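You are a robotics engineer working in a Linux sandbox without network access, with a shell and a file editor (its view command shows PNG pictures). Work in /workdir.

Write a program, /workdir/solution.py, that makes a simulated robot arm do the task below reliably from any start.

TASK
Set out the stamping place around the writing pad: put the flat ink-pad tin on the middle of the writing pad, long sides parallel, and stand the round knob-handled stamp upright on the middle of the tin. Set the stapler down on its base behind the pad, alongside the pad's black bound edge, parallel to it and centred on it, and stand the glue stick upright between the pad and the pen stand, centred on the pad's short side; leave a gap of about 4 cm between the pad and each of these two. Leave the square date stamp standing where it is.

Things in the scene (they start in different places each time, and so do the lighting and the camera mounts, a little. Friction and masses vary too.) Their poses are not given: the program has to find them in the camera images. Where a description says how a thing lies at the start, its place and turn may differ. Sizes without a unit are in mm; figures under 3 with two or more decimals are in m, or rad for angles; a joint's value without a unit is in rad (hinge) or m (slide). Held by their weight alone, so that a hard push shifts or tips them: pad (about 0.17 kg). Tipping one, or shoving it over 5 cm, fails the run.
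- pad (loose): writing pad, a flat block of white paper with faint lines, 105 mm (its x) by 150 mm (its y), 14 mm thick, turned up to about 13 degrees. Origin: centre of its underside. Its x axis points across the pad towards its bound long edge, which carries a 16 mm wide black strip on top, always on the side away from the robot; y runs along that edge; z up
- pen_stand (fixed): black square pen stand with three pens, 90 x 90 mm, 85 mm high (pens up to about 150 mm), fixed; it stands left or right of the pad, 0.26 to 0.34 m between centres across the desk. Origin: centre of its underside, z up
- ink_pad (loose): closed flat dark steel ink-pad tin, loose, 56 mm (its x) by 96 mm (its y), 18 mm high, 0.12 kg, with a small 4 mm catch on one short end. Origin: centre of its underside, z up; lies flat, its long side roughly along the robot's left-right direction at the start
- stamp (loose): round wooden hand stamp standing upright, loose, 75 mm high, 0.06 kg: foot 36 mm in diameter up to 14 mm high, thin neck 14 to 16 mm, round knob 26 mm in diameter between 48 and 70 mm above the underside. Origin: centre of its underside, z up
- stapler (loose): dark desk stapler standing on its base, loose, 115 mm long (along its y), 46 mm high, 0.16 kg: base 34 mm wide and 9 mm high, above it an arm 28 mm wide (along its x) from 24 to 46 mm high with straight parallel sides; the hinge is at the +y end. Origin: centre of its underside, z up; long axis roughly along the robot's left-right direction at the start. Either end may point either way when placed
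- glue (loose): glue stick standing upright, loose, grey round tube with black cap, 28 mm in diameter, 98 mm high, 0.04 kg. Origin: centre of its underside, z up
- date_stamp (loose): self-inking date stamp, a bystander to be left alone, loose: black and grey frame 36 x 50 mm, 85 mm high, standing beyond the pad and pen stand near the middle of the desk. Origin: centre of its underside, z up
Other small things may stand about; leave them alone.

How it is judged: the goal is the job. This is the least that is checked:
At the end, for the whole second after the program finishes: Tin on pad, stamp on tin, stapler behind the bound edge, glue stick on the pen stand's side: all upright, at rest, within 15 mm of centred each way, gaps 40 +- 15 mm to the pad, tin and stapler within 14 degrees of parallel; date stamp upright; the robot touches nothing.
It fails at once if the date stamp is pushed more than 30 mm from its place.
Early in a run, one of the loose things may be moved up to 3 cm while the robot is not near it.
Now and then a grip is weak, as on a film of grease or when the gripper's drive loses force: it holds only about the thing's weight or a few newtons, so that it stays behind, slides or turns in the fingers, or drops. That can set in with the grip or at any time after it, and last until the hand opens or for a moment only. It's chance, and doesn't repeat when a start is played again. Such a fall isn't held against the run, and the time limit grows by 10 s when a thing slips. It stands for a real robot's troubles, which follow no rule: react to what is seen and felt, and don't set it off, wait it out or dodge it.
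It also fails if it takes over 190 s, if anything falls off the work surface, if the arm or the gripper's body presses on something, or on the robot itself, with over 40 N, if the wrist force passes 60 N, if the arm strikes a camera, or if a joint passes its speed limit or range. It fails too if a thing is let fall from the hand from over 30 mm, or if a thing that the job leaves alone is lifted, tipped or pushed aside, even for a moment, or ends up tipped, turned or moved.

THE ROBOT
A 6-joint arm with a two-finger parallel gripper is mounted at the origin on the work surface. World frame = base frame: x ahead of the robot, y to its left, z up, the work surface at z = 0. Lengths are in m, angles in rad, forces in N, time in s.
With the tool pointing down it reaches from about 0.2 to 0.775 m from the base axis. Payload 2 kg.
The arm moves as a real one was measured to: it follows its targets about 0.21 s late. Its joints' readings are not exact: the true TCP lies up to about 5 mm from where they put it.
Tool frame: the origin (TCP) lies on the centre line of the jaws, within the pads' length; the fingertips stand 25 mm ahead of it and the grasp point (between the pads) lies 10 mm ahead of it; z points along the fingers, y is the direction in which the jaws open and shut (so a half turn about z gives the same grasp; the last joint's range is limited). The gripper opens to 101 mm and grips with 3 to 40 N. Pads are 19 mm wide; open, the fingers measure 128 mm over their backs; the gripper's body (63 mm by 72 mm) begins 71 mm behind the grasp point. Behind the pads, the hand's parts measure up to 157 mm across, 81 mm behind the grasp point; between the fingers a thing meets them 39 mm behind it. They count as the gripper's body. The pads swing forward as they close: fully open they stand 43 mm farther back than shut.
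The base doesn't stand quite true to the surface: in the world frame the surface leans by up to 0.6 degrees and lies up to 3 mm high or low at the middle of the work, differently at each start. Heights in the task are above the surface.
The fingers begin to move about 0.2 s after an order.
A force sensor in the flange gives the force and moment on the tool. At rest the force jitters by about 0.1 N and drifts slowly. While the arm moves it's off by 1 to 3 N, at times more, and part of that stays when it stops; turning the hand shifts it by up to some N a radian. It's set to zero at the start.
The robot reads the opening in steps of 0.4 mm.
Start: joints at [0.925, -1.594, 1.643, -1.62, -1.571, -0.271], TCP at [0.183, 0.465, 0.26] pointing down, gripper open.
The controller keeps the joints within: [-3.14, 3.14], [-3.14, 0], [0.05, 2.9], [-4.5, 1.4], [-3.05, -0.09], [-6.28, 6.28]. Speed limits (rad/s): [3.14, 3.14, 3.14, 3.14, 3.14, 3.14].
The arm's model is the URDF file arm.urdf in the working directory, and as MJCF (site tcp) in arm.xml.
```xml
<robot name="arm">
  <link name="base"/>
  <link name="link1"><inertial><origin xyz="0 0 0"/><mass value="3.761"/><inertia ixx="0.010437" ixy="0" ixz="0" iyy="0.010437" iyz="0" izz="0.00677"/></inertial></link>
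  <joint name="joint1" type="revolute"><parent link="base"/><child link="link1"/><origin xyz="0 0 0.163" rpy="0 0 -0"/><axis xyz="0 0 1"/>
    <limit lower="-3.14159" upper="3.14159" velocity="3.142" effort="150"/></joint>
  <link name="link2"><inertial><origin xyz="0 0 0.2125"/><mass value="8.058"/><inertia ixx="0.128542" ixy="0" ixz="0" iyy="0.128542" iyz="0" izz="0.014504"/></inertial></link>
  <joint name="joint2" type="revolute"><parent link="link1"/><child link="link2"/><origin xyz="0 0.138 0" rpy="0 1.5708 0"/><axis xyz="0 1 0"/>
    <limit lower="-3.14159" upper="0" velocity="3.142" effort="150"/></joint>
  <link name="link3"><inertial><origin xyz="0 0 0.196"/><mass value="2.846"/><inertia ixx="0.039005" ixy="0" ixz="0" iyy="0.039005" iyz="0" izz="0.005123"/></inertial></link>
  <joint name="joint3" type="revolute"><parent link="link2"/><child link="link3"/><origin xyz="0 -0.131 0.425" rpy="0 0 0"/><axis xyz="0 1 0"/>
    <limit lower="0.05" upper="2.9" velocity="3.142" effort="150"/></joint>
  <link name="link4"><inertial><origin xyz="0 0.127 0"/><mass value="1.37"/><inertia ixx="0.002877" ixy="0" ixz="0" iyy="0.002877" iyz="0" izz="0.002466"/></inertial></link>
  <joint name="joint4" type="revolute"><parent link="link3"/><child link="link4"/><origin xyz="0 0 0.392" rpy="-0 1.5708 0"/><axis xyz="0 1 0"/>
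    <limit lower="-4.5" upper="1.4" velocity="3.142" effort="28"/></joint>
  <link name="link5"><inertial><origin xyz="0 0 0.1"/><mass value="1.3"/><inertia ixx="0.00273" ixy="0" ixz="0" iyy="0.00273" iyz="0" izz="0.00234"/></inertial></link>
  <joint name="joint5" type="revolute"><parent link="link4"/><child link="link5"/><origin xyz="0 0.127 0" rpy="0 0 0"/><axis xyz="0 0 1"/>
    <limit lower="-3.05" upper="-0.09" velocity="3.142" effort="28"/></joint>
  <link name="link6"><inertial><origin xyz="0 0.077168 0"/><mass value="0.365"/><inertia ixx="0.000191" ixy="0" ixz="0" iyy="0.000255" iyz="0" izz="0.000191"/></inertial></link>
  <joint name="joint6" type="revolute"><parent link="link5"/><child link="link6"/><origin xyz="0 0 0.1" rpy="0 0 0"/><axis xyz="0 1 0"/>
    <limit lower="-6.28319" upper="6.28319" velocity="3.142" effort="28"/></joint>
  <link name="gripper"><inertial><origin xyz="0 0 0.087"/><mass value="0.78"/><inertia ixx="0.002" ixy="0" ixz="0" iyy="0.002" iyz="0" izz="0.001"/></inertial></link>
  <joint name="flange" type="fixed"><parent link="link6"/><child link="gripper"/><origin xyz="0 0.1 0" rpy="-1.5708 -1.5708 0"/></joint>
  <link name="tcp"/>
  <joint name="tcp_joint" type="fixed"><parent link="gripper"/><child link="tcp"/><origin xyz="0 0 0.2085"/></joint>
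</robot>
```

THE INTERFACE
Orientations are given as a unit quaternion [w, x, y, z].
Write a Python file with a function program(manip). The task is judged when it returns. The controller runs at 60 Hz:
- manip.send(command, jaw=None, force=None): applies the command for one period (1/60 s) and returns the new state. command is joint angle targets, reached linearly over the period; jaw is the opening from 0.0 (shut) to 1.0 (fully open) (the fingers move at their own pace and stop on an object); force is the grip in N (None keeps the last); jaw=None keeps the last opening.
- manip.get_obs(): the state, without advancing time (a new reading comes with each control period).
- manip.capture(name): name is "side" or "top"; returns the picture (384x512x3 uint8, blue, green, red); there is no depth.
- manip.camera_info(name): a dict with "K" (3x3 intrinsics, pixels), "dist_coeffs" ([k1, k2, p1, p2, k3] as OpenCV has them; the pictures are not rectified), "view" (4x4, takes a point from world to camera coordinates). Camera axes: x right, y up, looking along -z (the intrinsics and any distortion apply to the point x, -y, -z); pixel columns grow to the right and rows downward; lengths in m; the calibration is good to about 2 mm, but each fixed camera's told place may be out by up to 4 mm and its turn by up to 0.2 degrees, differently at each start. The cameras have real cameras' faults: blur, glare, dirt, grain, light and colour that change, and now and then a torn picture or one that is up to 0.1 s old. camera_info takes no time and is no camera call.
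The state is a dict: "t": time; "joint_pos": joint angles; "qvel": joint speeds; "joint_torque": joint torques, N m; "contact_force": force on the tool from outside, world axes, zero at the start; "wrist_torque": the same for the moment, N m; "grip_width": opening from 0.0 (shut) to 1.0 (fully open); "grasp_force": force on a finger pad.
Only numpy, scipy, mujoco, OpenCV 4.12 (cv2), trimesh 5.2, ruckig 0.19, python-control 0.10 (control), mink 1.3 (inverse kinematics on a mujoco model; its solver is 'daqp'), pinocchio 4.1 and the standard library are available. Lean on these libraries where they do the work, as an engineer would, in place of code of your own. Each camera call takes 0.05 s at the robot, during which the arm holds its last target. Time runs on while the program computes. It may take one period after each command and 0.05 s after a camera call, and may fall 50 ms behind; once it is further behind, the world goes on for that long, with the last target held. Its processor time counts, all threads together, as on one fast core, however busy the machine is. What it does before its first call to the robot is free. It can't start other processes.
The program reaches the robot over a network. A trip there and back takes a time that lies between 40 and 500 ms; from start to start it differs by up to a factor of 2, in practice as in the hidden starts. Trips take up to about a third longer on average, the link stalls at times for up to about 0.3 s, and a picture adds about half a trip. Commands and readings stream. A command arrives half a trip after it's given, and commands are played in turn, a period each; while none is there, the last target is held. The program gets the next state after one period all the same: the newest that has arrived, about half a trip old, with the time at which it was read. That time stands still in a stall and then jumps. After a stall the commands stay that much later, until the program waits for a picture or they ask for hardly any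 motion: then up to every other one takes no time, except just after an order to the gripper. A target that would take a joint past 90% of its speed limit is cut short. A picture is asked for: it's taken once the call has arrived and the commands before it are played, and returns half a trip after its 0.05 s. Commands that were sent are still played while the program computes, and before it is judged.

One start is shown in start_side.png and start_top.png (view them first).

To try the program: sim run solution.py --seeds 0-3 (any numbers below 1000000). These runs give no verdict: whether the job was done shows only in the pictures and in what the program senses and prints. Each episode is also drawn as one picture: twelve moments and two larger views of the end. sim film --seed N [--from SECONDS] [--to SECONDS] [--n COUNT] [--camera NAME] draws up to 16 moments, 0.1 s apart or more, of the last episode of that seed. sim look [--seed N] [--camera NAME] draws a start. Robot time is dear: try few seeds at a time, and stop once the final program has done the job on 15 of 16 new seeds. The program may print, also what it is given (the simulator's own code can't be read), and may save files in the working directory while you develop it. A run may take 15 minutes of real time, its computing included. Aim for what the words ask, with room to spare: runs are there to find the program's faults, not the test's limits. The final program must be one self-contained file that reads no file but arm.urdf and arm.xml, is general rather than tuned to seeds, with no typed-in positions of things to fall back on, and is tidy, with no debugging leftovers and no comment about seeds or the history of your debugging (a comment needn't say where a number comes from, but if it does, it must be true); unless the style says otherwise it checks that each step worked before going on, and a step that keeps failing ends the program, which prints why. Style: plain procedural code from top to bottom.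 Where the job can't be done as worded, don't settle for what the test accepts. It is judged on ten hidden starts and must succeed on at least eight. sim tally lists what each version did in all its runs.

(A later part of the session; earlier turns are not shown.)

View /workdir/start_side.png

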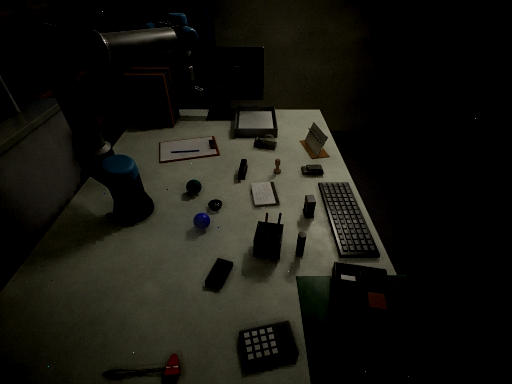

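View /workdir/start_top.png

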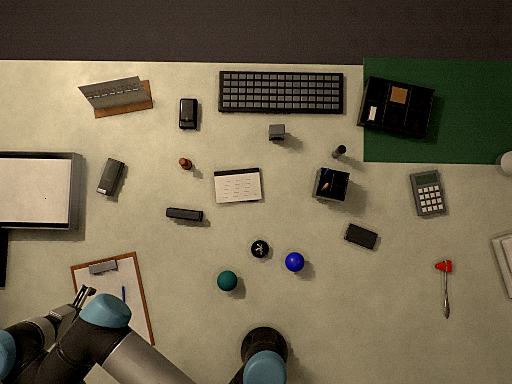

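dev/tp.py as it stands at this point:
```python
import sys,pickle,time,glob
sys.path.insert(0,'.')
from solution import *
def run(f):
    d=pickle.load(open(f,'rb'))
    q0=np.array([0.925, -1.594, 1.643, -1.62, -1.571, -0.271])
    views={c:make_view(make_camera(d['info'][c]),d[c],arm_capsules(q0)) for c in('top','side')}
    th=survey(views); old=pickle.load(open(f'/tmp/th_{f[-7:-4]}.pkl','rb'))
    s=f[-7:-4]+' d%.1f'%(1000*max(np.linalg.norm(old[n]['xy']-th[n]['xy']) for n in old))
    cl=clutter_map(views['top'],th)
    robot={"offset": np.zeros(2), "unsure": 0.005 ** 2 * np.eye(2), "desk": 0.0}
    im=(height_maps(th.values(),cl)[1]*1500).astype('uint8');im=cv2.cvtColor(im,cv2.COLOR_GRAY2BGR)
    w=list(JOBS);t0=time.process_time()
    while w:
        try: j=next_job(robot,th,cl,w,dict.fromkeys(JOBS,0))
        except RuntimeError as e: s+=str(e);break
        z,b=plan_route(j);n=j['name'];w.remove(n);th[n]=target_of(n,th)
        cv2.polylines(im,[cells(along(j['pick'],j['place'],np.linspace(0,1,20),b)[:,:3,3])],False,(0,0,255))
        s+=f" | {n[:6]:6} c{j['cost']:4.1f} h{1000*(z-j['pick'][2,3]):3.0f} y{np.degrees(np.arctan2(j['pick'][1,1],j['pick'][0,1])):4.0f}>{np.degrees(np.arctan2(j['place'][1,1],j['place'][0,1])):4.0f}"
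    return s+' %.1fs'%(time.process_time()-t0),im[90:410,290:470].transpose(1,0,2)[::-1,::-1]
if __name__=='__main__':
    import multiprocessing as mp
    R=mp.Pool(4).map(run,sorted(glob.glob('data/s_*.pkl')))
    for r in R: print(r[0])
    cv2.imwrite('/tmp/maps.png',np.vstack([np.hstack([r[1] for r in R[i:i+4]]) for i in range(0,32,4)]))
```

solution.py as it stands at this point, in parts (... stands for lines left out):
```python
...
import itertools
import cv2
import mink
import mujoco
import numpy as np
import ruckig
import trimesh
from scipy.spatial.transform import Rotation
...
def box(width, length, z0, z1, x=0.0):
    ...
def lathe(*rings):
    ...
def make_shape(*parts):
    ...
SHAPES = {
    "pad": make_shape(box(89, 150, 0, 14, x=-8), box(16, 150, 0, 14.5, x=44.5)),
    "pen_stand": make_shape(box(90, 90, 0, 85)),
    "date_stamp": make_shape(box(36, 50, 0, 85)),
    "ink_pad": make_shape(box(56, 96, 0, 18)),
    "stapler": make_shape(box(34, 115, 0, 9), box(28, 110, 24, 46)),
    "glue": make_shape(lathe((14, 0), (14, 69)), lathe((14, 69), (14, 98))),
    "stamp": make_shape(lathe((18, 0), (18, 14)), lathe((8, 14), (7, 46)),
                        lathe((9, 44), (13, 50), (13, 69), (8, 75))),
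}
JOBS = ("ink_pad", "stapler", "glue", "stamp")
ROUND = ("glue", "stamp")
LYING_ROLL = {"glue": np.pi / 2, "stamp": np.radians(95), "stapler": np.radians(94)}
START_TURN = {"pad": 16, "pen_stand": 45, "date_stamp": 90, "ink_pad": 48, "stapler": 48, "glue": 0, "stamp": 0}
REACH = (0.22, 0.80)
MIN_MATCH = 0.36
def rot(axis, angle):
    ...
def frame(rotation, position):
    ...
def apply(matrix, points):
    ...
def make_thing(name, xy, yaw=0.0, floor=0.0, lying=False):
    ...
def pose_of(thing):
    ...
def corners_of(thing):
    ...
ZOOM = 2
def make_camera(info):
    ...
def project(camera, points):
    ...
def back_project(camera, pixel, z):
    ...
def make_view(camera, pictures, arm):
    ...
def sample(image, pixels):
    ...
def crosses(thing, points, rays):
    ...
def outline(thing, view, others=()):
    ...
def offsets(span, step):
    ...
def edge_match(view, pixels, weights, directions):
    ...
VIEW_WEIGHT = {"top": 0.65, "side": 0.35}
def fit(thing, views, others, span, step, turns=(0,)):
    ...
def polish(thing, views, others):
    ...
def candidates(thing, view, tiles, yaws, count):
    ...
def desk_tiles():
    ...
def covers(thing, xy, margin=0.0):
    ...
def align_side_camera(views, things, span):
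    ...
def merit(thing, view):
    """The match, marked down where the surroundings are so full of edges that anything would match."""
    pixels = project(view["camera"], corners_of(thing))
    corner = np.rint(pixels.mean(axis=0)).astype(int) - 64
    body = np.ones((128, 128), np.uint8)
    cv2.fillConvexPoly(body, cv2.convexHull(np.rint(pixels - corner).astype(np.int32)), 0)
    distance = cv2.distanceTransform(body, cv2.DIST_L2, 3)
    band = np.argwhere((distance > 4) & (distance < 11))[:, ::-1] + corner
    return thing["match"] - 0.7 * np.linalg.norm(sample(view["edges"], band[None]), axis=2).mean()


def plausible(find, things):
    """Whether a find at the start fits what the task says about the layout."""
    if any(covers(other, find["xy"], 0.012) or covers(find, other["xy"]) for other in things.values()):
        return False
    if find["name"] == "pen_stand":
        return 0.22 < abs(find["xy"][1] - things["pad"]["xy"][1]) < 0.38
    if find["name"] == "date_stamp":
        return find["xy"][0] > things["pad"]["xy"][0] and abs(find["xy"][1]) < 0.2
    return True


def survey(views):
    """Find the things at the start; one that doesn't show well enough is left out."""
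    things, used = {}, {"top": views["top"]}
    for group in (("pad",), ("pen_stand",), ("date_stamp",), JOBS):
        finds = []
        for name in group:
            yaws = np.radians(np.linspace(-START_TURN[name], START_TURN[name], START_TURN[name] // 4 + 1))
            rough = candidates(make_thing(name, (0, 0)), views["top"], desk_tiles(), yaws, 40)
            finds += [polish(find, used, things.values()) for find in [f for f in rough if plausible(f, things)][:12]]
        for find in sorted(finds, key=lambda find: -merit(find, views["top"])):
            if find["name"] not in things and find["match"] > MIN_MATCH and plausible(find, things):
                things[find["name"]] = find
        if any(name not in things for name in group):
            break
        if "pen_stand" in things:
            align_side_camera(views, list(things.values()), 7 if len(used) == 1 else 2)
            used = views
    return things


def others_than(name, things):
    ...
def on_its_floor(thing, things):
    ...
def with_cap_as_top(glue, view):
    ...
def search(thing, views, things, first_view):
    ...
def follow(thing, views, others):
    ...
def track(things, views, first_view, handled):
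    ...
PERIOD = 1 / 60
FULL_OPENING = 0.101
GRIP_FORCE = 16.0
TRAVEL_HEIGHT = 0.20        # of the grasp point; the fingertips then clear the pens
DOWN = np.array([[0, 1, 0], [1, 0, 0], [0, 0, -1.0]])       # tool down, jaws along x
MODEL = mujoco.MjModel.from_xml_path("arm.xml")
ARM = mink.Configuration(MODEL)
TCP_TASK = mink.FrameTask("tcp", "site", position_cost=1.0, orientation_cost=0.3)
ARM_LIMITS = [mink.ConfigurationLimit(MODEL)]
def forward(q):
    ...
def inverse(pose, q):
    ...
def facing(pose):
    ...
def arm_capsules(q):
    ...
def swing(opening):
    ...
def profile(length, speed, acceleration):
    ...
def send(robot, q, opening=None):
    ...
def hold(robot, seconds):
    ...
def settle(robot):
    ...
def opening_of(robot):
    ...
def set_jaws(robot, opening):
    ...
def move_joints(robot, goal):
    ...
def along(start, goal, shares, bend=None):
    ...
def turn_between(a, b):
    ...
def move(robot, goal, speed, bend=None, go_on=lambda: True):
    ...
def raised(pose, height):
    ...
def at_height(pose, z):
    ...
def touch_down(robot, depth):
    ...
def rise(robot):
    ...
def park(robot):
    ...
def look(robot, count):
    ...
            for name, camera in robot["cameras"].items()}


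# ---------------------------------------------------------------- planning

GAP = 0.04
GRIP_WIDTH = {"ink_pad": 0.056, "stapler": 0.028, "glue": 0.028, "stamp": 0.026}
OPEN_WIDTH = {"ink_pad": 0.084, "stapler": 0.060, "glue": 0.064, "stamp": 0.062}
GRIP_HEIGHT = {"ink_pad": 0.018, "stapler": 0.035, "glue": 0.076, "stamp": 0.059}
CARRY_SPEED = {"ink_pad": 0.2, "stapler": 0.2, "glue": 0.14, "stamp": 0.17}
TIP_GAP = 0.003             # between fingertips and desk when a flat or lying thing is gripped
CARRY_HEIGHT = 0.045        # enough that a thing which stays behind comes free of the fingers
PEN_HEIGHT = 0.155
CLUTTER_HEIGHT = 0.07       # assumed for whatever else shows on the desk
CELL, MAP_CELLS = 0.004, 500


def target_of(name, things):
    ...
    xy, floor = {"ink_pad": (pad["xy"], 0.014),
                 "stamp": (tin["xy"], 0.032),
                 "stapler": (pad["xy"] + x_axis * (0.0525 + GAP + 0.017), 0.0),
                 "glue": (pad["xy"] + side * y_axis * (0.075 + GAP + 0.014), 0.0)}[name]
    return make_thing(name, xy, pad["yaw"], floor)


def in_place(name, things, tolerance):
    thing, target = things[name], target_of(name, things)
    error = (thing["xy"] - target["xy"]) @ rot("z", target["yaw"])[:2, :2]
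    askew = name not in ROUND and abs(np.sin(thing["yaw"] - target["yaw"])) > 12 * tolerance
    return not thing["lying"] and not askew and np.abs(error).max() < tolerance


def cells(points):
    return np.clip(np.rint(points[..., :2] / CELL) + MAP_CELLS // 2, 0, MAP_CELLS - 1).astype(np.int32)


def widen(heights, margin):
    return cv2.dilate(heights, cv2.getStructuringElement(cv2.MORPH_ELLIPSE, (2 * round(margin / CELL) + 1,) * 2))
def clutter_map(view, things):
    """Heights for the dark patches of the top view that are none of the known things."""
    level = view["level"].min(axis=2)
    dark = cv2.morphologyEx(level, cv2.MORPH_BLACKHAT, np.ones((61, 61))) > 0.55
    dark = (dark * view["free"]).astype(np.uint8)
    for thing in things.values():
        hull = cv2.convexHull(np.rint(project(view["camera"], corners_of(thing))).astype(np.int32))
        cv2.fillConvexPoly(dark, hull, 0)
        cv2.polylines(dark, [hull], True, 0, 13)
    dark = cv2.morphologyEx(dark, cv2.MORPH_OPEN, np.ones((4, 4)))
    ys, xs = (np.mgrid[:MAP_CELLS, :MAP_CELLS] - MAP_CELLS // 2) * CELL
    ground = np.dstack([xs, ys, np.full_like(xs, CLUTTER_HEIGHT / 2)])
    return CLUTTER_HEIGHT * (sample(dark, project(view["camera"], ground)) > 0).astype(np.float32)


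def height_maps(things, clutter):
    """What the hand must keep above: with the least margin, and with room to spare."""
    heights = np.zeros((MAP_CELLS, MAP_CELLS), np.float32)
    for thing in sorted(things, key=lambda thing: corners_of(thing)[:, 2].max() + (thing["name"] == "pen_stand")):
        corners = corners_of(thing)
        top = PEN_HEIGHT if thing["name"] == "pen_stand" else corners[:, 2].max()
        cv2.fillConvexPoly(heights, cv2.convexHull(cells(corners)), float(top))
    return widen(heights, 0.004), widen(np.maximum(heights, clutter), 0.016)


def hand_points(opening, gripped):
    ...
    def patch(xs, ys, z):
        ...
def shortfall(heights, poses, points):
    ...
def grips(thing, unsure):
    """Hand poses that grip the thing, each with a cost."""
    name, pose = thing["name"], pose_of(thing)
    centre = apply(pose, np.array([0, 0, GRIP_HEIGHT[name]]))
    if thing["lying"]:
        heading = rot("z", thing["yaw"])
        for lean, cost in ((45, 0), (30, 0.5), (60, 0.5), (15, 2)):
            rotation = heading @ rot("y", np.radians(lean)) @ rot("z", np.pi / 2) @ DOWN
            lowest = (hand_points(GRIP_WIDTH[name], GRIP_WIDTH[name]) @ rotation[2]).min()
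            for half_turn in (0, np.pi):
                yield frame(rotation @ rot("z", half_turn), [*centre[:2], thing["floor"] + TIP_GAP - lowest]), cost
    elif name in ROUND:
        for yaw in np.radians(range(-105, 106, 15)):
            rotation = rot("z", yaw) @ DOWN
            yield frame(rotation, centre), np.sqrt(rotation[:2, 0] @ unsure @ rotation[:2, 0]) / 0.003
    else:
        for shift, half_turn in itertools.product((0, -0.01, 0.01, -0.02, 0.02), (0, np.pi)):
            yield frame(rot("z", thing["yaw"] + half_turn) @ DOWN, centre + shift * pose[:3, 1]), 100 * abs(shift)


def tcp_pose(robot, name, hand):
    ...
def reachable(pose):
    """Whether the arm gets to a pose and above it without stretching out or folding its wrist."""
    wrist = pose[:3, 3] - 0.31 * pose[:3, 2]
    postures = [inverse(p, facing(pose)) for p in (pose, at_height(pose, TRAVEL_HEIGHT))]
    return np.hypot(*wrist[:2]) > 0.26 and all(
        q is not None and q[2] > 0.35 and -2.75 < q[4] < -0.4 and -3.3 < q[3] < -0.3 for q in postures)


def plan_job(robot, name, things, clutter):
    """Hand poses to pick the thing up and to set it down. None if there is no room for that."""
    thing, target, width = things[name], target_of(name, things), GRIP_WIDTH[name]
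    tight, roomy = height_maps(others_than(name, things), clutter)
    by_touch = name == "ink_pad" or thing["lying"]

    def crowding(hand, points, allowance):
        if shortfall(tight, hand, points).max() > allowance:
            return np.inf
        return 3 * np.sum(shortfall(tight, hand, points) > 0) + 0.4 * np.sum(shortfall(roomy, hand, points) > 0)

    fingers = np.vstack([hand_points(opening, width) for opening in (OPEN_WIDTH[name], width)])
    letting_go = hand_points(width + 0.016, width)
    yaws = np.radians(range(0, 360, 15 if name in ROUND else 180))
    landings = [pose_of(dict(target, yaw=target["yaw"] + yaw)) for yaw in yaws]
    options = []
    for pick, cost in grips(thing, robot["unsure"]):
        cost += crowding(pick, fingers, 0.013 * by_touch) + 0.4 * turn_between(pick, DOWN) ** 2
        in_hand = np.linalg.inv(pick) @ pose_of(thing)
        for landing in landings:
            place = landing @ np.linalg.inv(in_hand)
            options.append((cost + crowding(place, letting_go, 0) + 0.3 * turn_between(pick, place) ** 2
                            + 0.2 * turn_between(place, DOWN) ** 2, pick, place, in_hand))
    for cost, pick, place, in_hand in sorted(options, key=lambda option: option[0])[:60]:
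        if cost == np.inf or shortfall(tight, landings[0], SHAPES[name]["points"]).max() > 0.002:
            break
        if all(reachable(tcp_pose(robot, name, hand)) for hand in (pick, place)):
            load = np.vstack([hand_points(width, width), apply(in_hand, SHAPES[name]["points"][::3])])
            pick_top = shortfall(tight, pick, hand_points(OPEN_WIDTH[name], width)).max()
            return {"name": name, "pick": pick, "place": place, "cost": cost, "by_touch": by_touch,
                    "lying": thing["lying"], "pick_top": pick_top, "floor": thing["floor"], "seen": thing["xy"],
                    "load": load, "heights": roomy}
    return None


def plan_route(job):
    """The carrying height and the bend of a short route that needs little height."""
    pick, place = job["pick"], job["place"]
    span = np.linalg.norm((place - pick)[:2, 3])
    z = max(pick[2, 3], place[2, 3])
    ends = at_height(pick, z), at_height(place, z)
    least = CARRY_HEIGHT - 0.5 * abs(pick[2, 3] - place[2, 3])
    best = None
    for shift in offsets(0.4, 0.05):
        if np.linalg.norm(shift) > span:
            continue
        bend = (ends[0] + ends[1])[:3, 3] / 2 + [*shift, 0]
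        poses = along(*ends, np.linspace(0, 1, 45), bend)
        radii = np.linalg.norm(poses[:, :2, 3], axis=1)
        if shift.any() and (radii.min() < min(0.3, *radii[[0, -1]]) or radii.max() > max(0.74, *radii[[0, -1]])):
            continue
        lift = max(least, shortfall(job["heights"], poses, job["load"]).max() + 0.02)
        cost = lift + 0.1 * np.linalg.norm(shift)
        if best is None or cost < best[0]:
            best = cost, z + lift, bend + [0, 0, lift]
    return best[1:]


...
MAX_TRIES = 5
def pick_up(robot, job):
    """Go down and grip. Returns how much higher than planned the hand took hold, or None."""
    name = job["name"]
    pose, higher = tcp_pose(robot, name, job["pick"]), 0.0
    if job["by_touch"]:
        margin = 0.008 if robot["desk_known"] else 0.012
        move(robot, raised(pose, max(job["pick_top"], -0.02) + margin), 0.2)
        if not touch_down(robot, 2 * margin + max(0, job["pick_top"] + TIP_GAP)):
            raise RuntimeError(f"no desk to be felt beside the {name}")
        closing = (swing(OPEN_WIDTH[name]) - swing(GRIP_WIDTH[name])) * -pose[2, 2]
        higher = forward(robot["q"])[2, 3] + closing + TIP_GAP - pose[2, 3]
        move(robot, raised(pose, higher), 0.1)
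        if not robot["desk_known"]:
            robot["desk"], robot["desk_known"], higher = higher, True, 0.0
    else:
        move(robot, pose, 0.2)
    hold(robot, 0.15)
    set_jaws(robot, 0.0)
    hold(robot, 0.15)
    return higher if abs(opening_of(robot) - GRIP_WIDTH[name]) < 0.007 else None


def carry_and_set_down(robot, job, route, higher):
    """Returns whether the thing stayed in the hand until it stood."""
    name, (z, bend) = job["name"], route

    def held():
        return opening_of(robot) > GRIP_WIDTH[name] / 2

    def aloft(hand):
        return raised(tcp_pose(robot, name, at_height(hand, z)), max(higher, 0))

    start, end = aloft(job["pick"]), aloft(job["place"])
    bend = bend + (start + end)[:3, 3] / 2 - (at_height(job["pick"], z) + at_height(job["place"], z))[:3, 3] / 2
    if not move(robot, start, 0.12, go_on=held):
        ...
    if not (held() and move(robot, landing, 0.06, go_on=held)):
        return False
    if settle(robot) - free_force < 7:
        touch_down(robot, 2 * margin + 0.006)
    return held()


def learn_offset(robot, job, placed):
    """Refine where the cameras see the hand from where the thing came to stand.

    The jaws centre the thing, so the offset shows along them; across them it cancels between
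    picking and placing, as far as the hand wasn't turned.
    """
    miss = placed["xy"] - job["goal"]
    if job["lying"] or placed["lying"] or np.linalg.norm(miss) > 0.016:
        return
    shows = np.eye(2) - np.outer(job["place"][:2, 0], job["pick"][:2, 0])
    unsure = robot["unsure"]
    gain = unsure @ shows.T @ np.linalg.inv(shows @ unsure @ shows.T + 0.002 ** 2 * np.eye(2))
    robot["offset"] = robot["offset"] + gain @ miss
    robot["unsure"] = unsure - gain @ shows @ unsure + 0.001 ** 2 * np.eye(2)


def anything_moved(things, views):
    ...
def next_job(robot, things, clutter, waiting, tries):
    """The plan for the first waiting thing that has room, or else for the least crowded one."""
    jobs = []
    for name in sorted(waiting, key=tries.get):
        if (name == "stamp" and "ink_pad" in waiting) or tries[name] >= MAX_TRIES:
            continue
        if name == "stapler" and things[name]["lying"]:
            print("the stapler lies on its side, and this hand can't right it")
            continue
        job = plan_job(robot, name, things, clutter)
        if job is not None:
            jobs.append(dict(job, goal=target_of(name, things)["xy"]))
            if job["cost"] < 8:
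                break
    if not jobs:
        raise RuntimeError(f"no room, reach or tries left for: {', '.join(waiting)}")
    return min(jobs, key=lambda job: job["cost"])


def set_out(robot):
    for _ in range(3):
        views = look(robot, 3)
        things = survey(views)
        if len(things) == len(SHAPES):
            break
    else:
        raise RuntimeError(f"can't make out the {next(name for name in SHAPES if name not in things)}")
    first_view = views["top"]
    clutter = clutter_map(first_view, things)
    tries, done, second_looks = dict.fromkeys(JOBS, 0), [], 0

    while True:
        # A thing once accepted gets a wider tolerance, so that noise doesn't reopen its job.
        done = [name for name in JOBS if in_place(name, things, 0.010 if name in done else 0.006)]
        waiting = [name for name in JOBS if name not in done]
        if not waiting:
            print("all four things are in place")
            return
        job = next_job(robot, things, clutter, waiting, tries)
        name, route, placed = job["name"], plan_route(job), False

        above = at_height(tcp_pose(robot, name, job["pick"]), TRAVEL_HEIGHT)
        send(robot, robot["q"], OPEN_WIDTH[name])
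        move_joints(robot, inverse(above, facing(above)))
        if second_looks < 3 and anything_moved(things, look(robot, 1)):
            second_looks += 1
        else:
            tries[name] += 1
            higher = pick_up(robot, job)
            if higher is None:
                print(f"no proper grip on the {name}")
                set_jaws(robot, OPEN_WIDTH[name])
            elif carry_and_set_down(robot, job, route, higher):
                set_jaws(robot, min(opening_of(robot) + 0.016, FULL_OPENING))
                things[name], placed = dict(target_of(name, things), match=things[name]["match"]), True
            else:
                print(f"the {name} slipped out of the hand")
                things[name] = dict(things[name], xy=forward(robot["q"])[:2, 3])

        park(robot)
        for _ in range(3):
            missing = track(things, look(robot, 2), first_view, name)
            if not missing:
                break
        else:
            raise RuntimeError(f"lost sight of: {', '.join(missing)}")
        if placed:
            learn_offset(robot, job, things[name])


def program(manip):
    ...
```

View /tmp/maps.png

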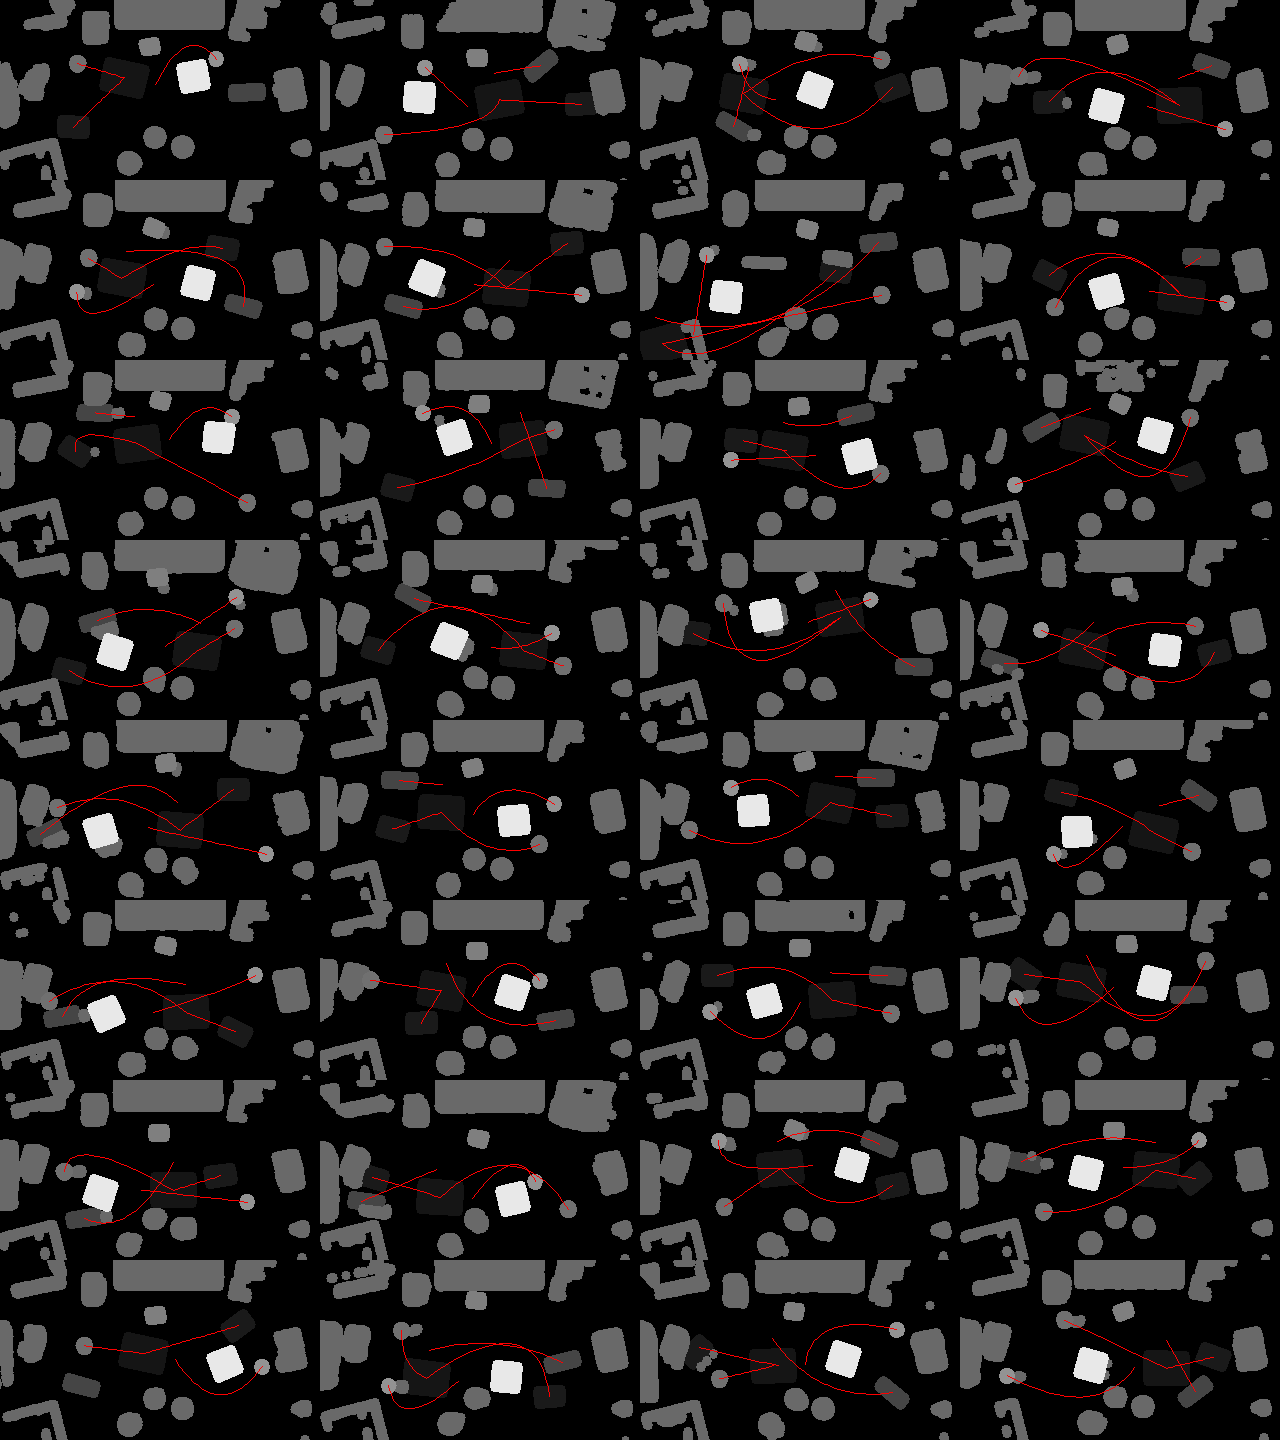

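```bash
cd /workdir; cat > dev/tc.py <<'E'
import sys,pickle
sys.path.insert(0,'.')
from solution import *
def gap(a,b):
    h=cv2.convexHull(corners_of(b)[:,:2].astype('f4'));P=apply(pose_of(a),SHAPES[a['name']]['points'])
    return -1000*max(cv2.pointPolygonTest(h,tuple(map(float,p[:2])),True) for p in P)
for s in range(32):
    th=pickle.load(open(f'/tmp/th_{s:03d}.pkl','rb'))
    print(s,'%.0f'%gap(target_of('stapler',th),th['date_stamp']),'%.0f'%gap(target_of('glue',th),th['pen_stand']),'%.0f'%min(gap(target_of(a,th),th[b]) for a in('glue','stapler') for b in JOBS if b!=a),end=' | ')
out=[]
for s,n,tg in((0,'stapler',1),(28,'stapler',1),(30,'ink_pad',0),(16,'stapler',0),(25,'ink_pad',0),(14,'ink_pad',0),(12,'stapler',0),(8,'stapler',0)):
    d=pickle.load(open(f'data/s_{s:03d}.pkl','rb'));th=pickle.load(open(f'/tmp/th_{s:03d}.pkl','rb'))
    v=make_view(make_camera(d['info']['top']),d['top'],[]);t=target_of(n,th) if tg else th[n]
    u=np.rint(project(v['camera'],corners_of(t).mean(0))).astype(int);h=90
    im=np.exp(v['level'])[u[1]-h:u[1]+h,u[0]-h:u[0]+h];im=(255*np.clip((im-im.min())/(np.percentile(im,97)-im.min()),0,1)**.55).astype('uint8');im=cv2.resize(im,None,fx=2,fy=2,interpolation=cv2.INTER_CUBIC)
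    g=next(grips(t,np.eye(2)))[0]
    for P,c in((outline(t,v)[0],(0,0,255)),(apply(g,hand_points(OPEN_WIDTH[n],GRIP_WIDTH[n])[:26]),(255,0,0)),(outline(th['date_stamp'],v)[0],(0,255,0))):
        for p in project(v['camera'],P): cv2.circle(im,np.rint((p-u+h)*2).astype(int),1,c,-1)
    out.append(im)
cv2.imwrite('/tmp/c.png',np.vstack([np.hstack(out[:4]),np.hstack(out[4:])]))
E
python dev/tc.py
```

View /tmp/c.png

```text
0 -6 95 141 | 1 35 137 204 | 2 164 86 -3 | 3 192 98 215 | 4 81 113 78 | 5 109 125 131 | 6 97 99 157 | 7 259 106 146 | 8 36 136 170 | 9 81 75 79 | 10 35 110 88 | 11 30 88 236 | 12 170 131 62 | 13 152 107 33 | 14 32 102 70 | 15 127 137 120 | 16 121 126 100 | 17 51 101 172 | 18 47 125 162 | 19 121 123 156 | 20 118 120 167 | 21 47 89 161 | 22 78 77 220 | 23 81 98 152 | 24 82 94 79 | 25 115 99 164 | 26 8 92 164 | 27 96 85 90 | 28 7 126 193 | 29 204 132 61 | 30 74 81 191 | 31 125 110 90 |
```

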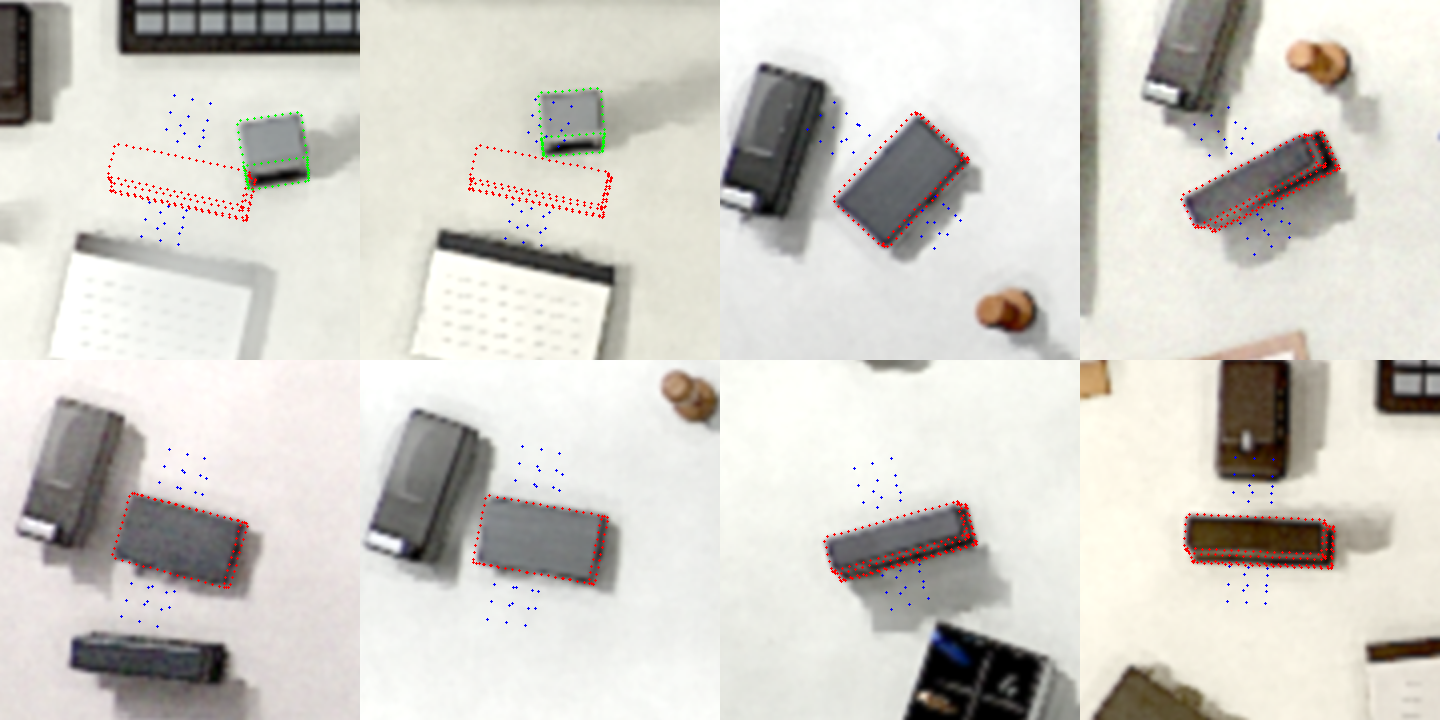

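```bash
cd /workdir; cat > dev/ed.py <<'E'
def edit(pairs,f='solution.py'):
    s=open(f).read()
    for a,b in pairs:
        assert s.count(a)==1,(s.count(a),a)
        s=s.replace(a,b)
    open(f,'w').write(s)
def between(a,b,new,f='solution.py'):
    s=open(f).read();i=s.index(a);j=s.index(b,i)
    open(f,'w').write(s[:i]+new+s[j:])
E
python - <<'E'
import sys;sys.path.insert(0,'dev')
from ed import *
edit([
('return thing["match"] - 0.7 *','return thing["match"] * thing["sight"] - 0.7 *'),
('''    if find["name"] == "pen_stand":
        return 0.22 < abs(find["xy"][1] - things["pad"]["xy"][1]) < 0.38''','''    if find["name"] == "pad":
        return 0.22 < abs(find["xy"][1] - things["pen_stand"]["xy"][1]) < 0.38'''),
('(("pad",), ("pen_stand",), ("date_stamp",), JOBS)','(("pen_stand",), ("pad",), ("date_stamp",), JOBS)'),
('''        if "pen_stand" in things:
            align_side_camera(views, list(things.values()), 7 if len(used) == 1 else 2)
            used = views
''','''        align_side_camera(views, list(things.values()), 7 if len(used) == 1 else 2)
        used = views
'''),
('''    for thing in things.values():
        hull = cv2.convexHull(np.rint(project(view["camera"], corners_of(thing))).astype(np.int32))
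        cv2.fillConvexPoly(dark, hull, 0)
        cv2.polylines(dark, [hull], True, 0, 13)
    dark = cv2.morphologyEx(dark, cv2.MORPH_OPEN, np.ones((4, 4)))
''','''    known = np.zeros_like(dark)
    for thing in things.values():
        cv2.fillConvexPoly(known, cv2.convexHull(np.rint(project(view["camera"], corners_of(thing))).astype(np.int32)), 1)
    dark = cv2.morphologyEx(dark & ~cv2.dilate(known, np.ones((11, 11))), cv2.MORPH_OPEN, np.ones((4, 4)))
    _, labels, stats, _ = cv2.connectedComponentsWithStats(dark)
    beside = np.unique(labels[cv2.dilate(known, np.ones((17, 17))) > 0])
    dark[np.isin(labels, beside[stats[beside, cv2.CC_STAT_AREA] < 700])] = 0        # their shadows
'''),
('''    """What the hand must keep above: with the least margin, and with room to spare."""''','''    """What to keep above: the known things closely, all things closely, and all with room to spare."""'''),
('''    return widen(heights, 0.004), widen(np.maximum(heights, clutter), 0.016)''','''    everything = np.maximum(heights, clutter)
    return widen(heights, 0.004), widen(everything, 0.004), widen(everything, 0.016)'''),
('itertools.product((0, -0.01, 0.01, -0.02, 0.02), (0, np.pi))','itertools.product(np.linspace(-0.036, 0.036, 9), (0, np.pi))'),
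('centre + shift * pose[:3, 1]), 100 * abs(shift)','centre + shift * pose[:3, 1]), (shift / 0.012) ** 2'),
('''OPEN_WIDTH = {"ink_pad": 0.084, "stapler": 0.060, "glue": 0.064, "stamp": 0.062}
''','''OPEN_WIDTH = {"ink_pad": 0.086, "stapler": 0.062, "glue": 0.064, "stamp": 0.062}
'''),
('''    name = job["name"]
    pose, higher''','''    name, opening = job["name"], job["opening"]
    pose, higher'''),
('closing = (swing(OPEN_WIDTH[name])','closing = (swing(opening)'),
('send(robot, robot["q"], OPEN_WIDTH[name])','send(robot, robot["q"], job["opening"])'),
('set_jaws(robot, OPEN_WIDTH[name])','set_jaws(robot, job["opening"])'),
('''            jobs.append(dict(job, goal=target_of(name, things)["xy"]))
            if job["cost"] < 8:''','''            jobs.append(job)
            if job["cost"] < 5:'''),
('''    pick, place = job["pick"], job["place"]
    span''','''    pick, place = job["pick"], job["entry"]
    span'''),
('miss = placed["xy"] - job["goal"]','miss = placed["xy"] - job["target"]["xy"]'),
('dict(target_of(name, things), match=','dict(job["target"], match='),
('opening_of(robot) + 0.016, FULL','opening_of(robot) + RELEASE, FULL'),
('TIP_GAP = 0.003 ','RELEASE = 0.014             # how much the jaws open to let go\nTIP_GAP = 0.003 '),
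])
between('def in_place(','def cells(','''def room_between(thing, other):
    hull = cv2.convexHull(corners_of(other)[:, :2].astype(np.float32))
    points = apply(pose_of(thing), SHAPES[thing["name"]]["points"])
    return -max(cv2.pointPolygonTest(hull, (x, y), True) for x, y, _ in points)


def give_way(target, things):
    """The target, shifted as little as will do where the date stamp stands in or next to it."""
    best, axes = None, rot("z", target["yaw"])[:2, :2]
    for shift in sorted(offsets(0.009, 0.003), key=np.linalg.norm):
        option = dict(target, xy=target["xy"] + axes @ shift)
        option["room"] = room_between(option, things["date_stamp"])
        if best is None or option["room"] > best["room"]:
            best = option
        if best["room"] > 0.009:
            break
    return best


def in_place(name, things, tolerance):
    thing, target = things[name], target_of(name, things)
    axes = rot("z", target["yaw"])[:2, :2]
    error, yielded = ((other["xy"] - target["xy"]) @ axes for other in (thing, give_way(target, things)))
    askew = name not in ROUND and abs(np.sin(thing["yaw"] - target["yaw"])) > 12 * tolerance
    return not thing["lying"] and not askew and np.all(np.abs(error) < tolerance + 0.7 * np.abs(yielded))


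''')
between('def plan_job(','def plan_route(','''def plan_job(robot, name, things, clutter):
    """Hand poses to pick the thing up and to set it down. None if there is no room for that."""
    thing, target, width = things[name], give_way(target_of(name, things), things), GRIP_WIDTH[name]
    others = others_than(name, things)
    if target["room"] < 0 or any(room_between(target, other) < 0.008 for other in others
                                 if other["name"] in JOBS and (name, other["name"]) != ("stamp", "ink_pad")):
        return None
    known, close, roomy = height_maps(others, clutter)
    by_touch = name == "ink_pad" or thing["lying"]

    def crowding(hand, opening, allowance=0.0):
        points = np.vstack([hand_points(opening, width), hand_points(width, width)])
        if shortfall(known, hand, points).max() > allowance:
            return np.inf
        return np.sum(shortfall(close, hand, points) > 0) + 0.4 * np.sum(shortfall(roomy, hand, points) > 0)

    yaws = np.radians(range(0, 360, 15 if name in ROUND else 180))
    landings = [pose_of(dict(target, yaw=target["yaw"] + yaw)) for yaw in yaws]
    options = []
    for pick, cost in grips(thing, robot["unsure"]):
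        doubt = np.sqrt(pick[:2, 1] @ robot["unsure"] @ pick[:2, 1])
        narrow = min(OPEN_WIDTH[name], width + 0.010 + 4 * doubt)
        crowded, opening = min((crowding(pick, opening, 0.013 * by_touch) + extra, opening)
                               for opening, extra in ((OPEN_WIDTH[name], 0), (narrow, 1)))
        in_hand = np.linalg.inv(pick) @ pose_of(thing)
        for landing in landings:
            place = landing @ np.linalg.inv(in_hand)
            turning = 0.4 * turn_between(pick, DOWN) ** 2 + 0.3 * turn_between(pick, place) ** 2
            options.append((cost + crowded + turning + crowding(place, width + RELEASE), pick, place, in_hand, opening))

    # Close to the date stamp, the thing comes down farther off and is brought in from the side.
    away = target["xy"] - things["date_stamp"]["xy"]
    step_back = frame(np.eye(3), [*(away / np.linalg.norm(away) * np.clip(0.03 - target["room"], 0, 0.022)), 0])
    for cost, pick, place, in_hand, opening in sorted(options, key=lambda option: option[0])[:80]:
        if cost < np.inf and all(reachable(tcp_pose(robot, name, hand)) for hand in (pick, place)):
            return {"name": name, "target": target, "cost": cost, "lying": thing["lying"], "by_touch": by_touch,
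                    "pick": pick, "entry": step_back @ place, "place": place, "opening": opening,
                    "pick_top": shortfall(known, pick, hand_points(opening, width)).max(), "heights": roomy,
                    "load": np.vstack([hand_points(width, width), apply(in_hand, SHAPES[name]["points"][::3])])}
    return None


''')
between('    def aloft(hand):','def learn_offset(','''    start, end, bend = (raised(tcp_pose(robot, name, at_height(hand, z)), max(higher, 0))
                        for hand in (job["pick"], job["entry"], frame(job["pick"][:3, :3], bend)))
    if not move(robot, start, 0.12, go_on=held):
        return False
    settle(robot)
    if not (held() and move(robot, end, CARRY_SPEED[name], bend[:3, 3], held)):
        return False
    free_force = settle(robot)
    margin = 0.003 + 0.008 * np.linalg.norm((end - start)[:2, 3]) + (0.006 if job["lying"] else 0)
    for hand, speed in ((job["entry"], 0.06), (job["place"], 0.03)):
        if not (held() and move(robot, raised(tcp_pose(robot, name, hand), margin + higher), speed, go_on=held)):
            return False
    if settle(robot) - free_force < 7:        # or else the thing hung low and already stands
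        touch_down(robot, 2 * margin + abs(higher) + 0.006)
    return held()


''')
edit([('''    return best[1:]''','''    return best[1:]'''),('best = cost, z + lift, bend + [0, 0, lift]','best = cost, z + lift, bend')])
E
sed -i 's/height_maps(th.values(),cl)\[1\]/height_maps(th.values(),cl)[2]/; s/th\[n\]=target_of(n,th)/th[n]=j["target"]/' dev/tp.py
OMP_NUM_THREADS=1 OPENBLAS_NUM_THREADS=1 python dev/tp.py
cat > dev/spy.py <<'E'

# ---- development instrumentation
import pickle as _pk
_L={'looks':[],'log':[]};_R={}
def _t(): return '%6.1f'%_R['r']['state']['t']
_send,_look,_track,_survey,_td,_pu,_nj,_lo,_prog,_pr=send,look,track,survey,touch_down,pick_up,next_job,learn_offset,program,plan_route
def send(robot,q,opening=None):
    _R['r']=robot;_send(robot,q,opening);s=robot['state']
    _L['log'].append((s['t'],*s['contact_force'],s['grip_width'],s['grasp_force'],*s['joint_pos'],*q,*s['wrist_torque']))
_mv=make_view
def make_view(camera,pictures,arm):
    v=_mv(camera,pictures,arm);_L['looks'].append((_R['r']['state']['t'],[cv2.imencode('.png',p)[1] for p in pictures],_R['r']['q'].copy()));return v
def _show(things):
    _L.setdefault('things',[]).append((len(_L['looks']),dict(things)))
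    if len(things)<7: return print(list(things))
    print(_t(),'pad',(things['pad']['xy']*1000).round(),'%.2f'%things['pad']['match'],*['| %s%s %s %.0f m%.2f'%(n[:5],'(LYING)'*things[n]['lying'],((things[n]['xy']-target_of(n,things)['xy'])@rot('z',things['pad']['yaw'])[:2,:2]*1000).round(),0 if n in ROUND else (np.degrees(things[n]['yaw']-things['pad']['yaw'])+90)%180-90,things[n]['match']) for n in JOBS])
def survey(v):
    t=_survey(v);_show(t);return t
def track(things,*a):
    m=_track(things,*a);_show(things)
    if m:print('MISSING',m)
    _dump();return m
def touch_down(robot,d):
    z=forward(robot['q'])[2,3];r=_td(robot,d);_R['td']=_R.get('td','')+' %s%.1f/%.0f'%('' if r else 'NONE ',1000*(z-forward(robot['q'])[2,3]),d*1000);return r
def pick_up(robot,job):
    r=_pu(robot,job);_R['td']=_R.get('td','')+' [w%.1f f%.0f]'%(opening_of(robot)*1000,robot['state']['grasp_force']);return r
def plan_route(job):
    r=_pr(job);_R['td']='%s c%.1f h%.0f'%(job['name'],job['cost'],1000*(r[0]-job['pick'][2,3]));return r
def learn_offset(robot,job,p):
    _lo(robot,job,p);print('        ',_R.pop('td',''),'offset',(robot['offset']*1000).round(1),'desk %.1f'%(robot['desk']*1000))
def _dump(): _pk.dump(_L,open('/workdir/data/run_%d.pkl'%_R['id'],'wb'))
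def program(manip):
    _L['info']={c:manip.camera_info(c) for c in('top','side')};_R['id']=int(abs(_L['info']['top']['view'][0,3])*1e9)%100000;print('id',_R['id'])
    try:_prog(manip)
    finally:_dump()
E
cat > dev/go.sh <<'E'
cd /workdir; cat solution.py dev/spy.py $2 > dev/spied.py; sim run dev/spied.py --seeds $1
E
```

```text
000 d0.7 | ink_pa c 0.0 h 52 y  -1> -13 | staple c 0.0 h 52 y   2> -13 | glue   c 1.7 h 81 y   0>   2 | stamp  c 1.7 h 61 y   0>   2 0.4s
001 d0.5 | ink_pa c 0.0 h 90 y   2>  11 | staple c 0.3 h 45 y  40>  11 | glue   c 1.9 h 45 y  45>  41 | stamp  c 1.7 h 61 y   0>  -4 0.4s
002 d0.9 | ink_pa c 0.1 h 90 y  18> -10 | glue   c 1.7 h 45 y   0>   4 | staple c 0.2 h 52 y -31> -11 | stamp  c 1.7 h 66 y   0>   4 0.4s
003 d2.6 | ink_pa c 0.0 h 52 y   2>   2 | staple c 0.1 h 45 y -18>   2 | glue   c 1.7 h 52 y   0>   2 | stamp  c 1.7 h 61 y   0>   2 0.4s
004 d0.5 | ink_pa c 0.0 h 52 y  -7> -11 | staple c 0.0 h 45 y -14> -11 | glue   c 1.7 h 52 y   0>   4 | stamp  c 1.7 h 61 y   0>   4 0.4s
005 d0.8 | ink_pa c 0.8 h 52 y   6>  -6 | staple c 0.0 h 52 y -14>  -6 | glue   c 1.7 h 52 y   0>  -6 | stamp  c 1.7 h 61 y   0>  -6 0.5s
006 d0.8 | ink_pa c 0.0 h 52 y  -6>  -3 | staple c 0.0 h105 y   6>  -3 | glue   c 1.7 h 52 y   0>  -3 | stamp  c 1.7 h 61 y   0>  -3 0.4s
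007 d1.7 | ink_pa c 0.1 h 52 y -26>  -7 | staple c 0.0 h 45 y  -2>  -7 | glue   c 1.7 h 52 y   0>  -7 | stamp  c 1.7 h 61 y   0>  -7 0.4s
008 d0.8 | ink_pa c 0.3 h 52 y -33>   6 | glue   c 4.5 h 45 y  60>  66 | stamp  c 1.7 h 61 y   0>   6 | staple c16.7 h 90 y  -1>   6 0.4s
009 d0.5 | ink_pa c 0.1 h 52 y -14>   6 | staple c 0.0 h 52 y  -2>   6 | glue   c 1.7 h105 y   0>   6 | stamp  c 1.7 h 61 y   0>   6 0.4s
010 d0.8 | ink_pa c 1.0 h 52 y  -4> -10 | staple c 3.1 h 52 y  13> -10 | glue   c 1.7 h 52 y   0>   5 | stamp  c 2.6 h 61 y -30> -25 0.4s
011 d0.9 | ink_pa c 0.2 h 52 y  24> -13 | staple c 0.3 h 52 y  30> -13 | glue   c 1.7 h 45 y   0>   2 | stamp  c 1.7 h 61 y   0>   2 0.4s
012 d0.0 | ink_pa c 0.0 h 90 y -14>  -8 | glue   c 1.7 h 45 y   0>   7 | stamp  c 1.7 h 61 y   0>   7 | staple c17.3 h 90 y  16>  -8 0.4s
013 d1.1 | ink_pa c 0.0 h 66 y -15>  -6 | staple c 1.5 h 45 y -29>  -6 | glue   c 1.7 h 52 y   0>  -6 | stamp  c 1.7 h 61 y   0>  -6 0.4s
014 d0.8 | ink_pa c 0.0 h 90 y  -9>   9 | staple c 0.0 h 52 y  -1>   9 | glue   c 1.7 h 52 y   0>  -6 | stamp  c 1.7 h 61 y   0>  -6 0.5s
015 d0.0 | ink_pa c 0.1 h 90 y  15> -11 | staple c 0.0 h 52 y -18> -11 | glue   c 1.7 h 52 y   0>   4 | stamp  c 1.7 h 66 y   0>   4 0.5s
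016 d0.8 | ink_pa c 0.0 h 52 y   2>  -4 | glue   c 1.7 h 52 y   0>  -4 | stamp  c 1.7 h 61 y   0>  -4 | staple c 5.4 h 45 y  26>  -4 0.6s
017 d0.8 | ink_pa c 0.0 h 52 y -15>  -3 | staple c 0.4 h 45 y  -2>  -3 | glue   c 1.7 h 45 y   0>  -3 | stamp  c 1.7 h 61 y   0>  -3 0.4s
018 d1.1 | ink_pa c 0.0 h 52 y   3> -10 | staple c 0.0 h 45 y   0> -10 | glue   c 1.7 h 45 y -15> -11 | stamp  c 1.7 h 61 y   0>   4 0.4s
019 d3.3 | ink_pa c 0.0 h 52 y -13> -11 | staple c 0.2 h 45 y -35> -11 | glue   c 1.7 h 81 y   0>   4 | stamp  c 1.7 h 61 y   0>   4 0.3s
020 d2.1 | ink_pa c 0.2 h 52 y -27>   1 | staple c 0.6 h 95 y  10>   1 | glue   c 1.7 h 52 y   0>   1 | stamp  c 1.7 h 76 y -15> -14 0.5s
021 d0.8 | ink_pa c 0.0 h 52 y   1> -10 | staple c 0.0 h 52 y  10> -11 | glue   c 1.7 h 81 y   0>   4 | stamp  c 1.7 h 90 y -15> -11 0.4s
022 d0.7 | ink_pa c 0.0 h 52 y   0>   4 | staple c 0.0 h 45 y  -5>   4 | glue   c 1.7 h 45 y   0>   4 | stamp  c 1.7 h 61 y   0>   4 0.4s
023 d2.7 | ink_pa c 0.6 h 81 y -35> -10 | staple c 0.0 h 52 y   2> -10 | glue   c 1.7 h 52 y   0>   5 | stamp  c 1.7 h 61 y   0>   5 0.4s
024 d1.3 | ink_pa c 0.0 h 52 y   9>  -0 | staple c 0.4 h 90 y   9>  -0 | glue   c 1.7 h 52 y   0>   0 | stamp  c 1.7 h 61 y   0>   0 0.4s
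025 d0.7 | ink_pa c 0.0 h 90 y -16>  -3 | glue   c 1.7 h 45 y   0>  -3 | stamp  c 1.7 h 61 y   0>  -3 | staple c14.0 h 90 y  -7>  -3 0.4s
026 d0.0 | ink_pa c 0.0 h 52 y  12>   5 | staple c 0.1 h105 y -22>   5 | glue   c 1.7 h 52 y   0>   5 | stamp  c 1.7 h 61 y   0>   5 0.4s
027 d0.8 | ink_pa c 0.4 h 52 y  41>  -5 | staple c 0.0 h105 y -10>  -5 | glue   c 1.7 h 52 y   0>  -5 | stamp  c 1.7 h 61 y   0>  -5 0.4s
028 d1.7 | ink_pa c 0.4 h 52 y  37> -11 | glue   c 1.7 h 45 y   0>   4 | stamp  c 1.7 h 61 y   0>   4 | staple c10.6 h 52 y -15> -11 0.4s
029 d0.7 | ink_pa c 0.0 h 66 y   4>  -6 | staple c 0.1 h 45 y  13>  -6 | glue   c 1.7 h 52 y   0>  -6 | stamp  c 1.7 h 66 y   0>  -6 0.4s
030 d1.1 | staple c 0.4 h 45 y -40>   2 | glue   c 1.7 h 45 y   0>   2 | ink_pa c 8.5 h 90 y  46>   2 | stamp  c 1.7 h 61 y   0>   2 0.4s
031 d0.0 | ink_pa c 0.1 h 52 y -19>  -1 | staple c 0.3 h 52 y  38>  -1 | glue   c 1.7 h 45 y   0>  -1 | stamp  c 1.7 h 90 y   0>  -1 0.4s
```

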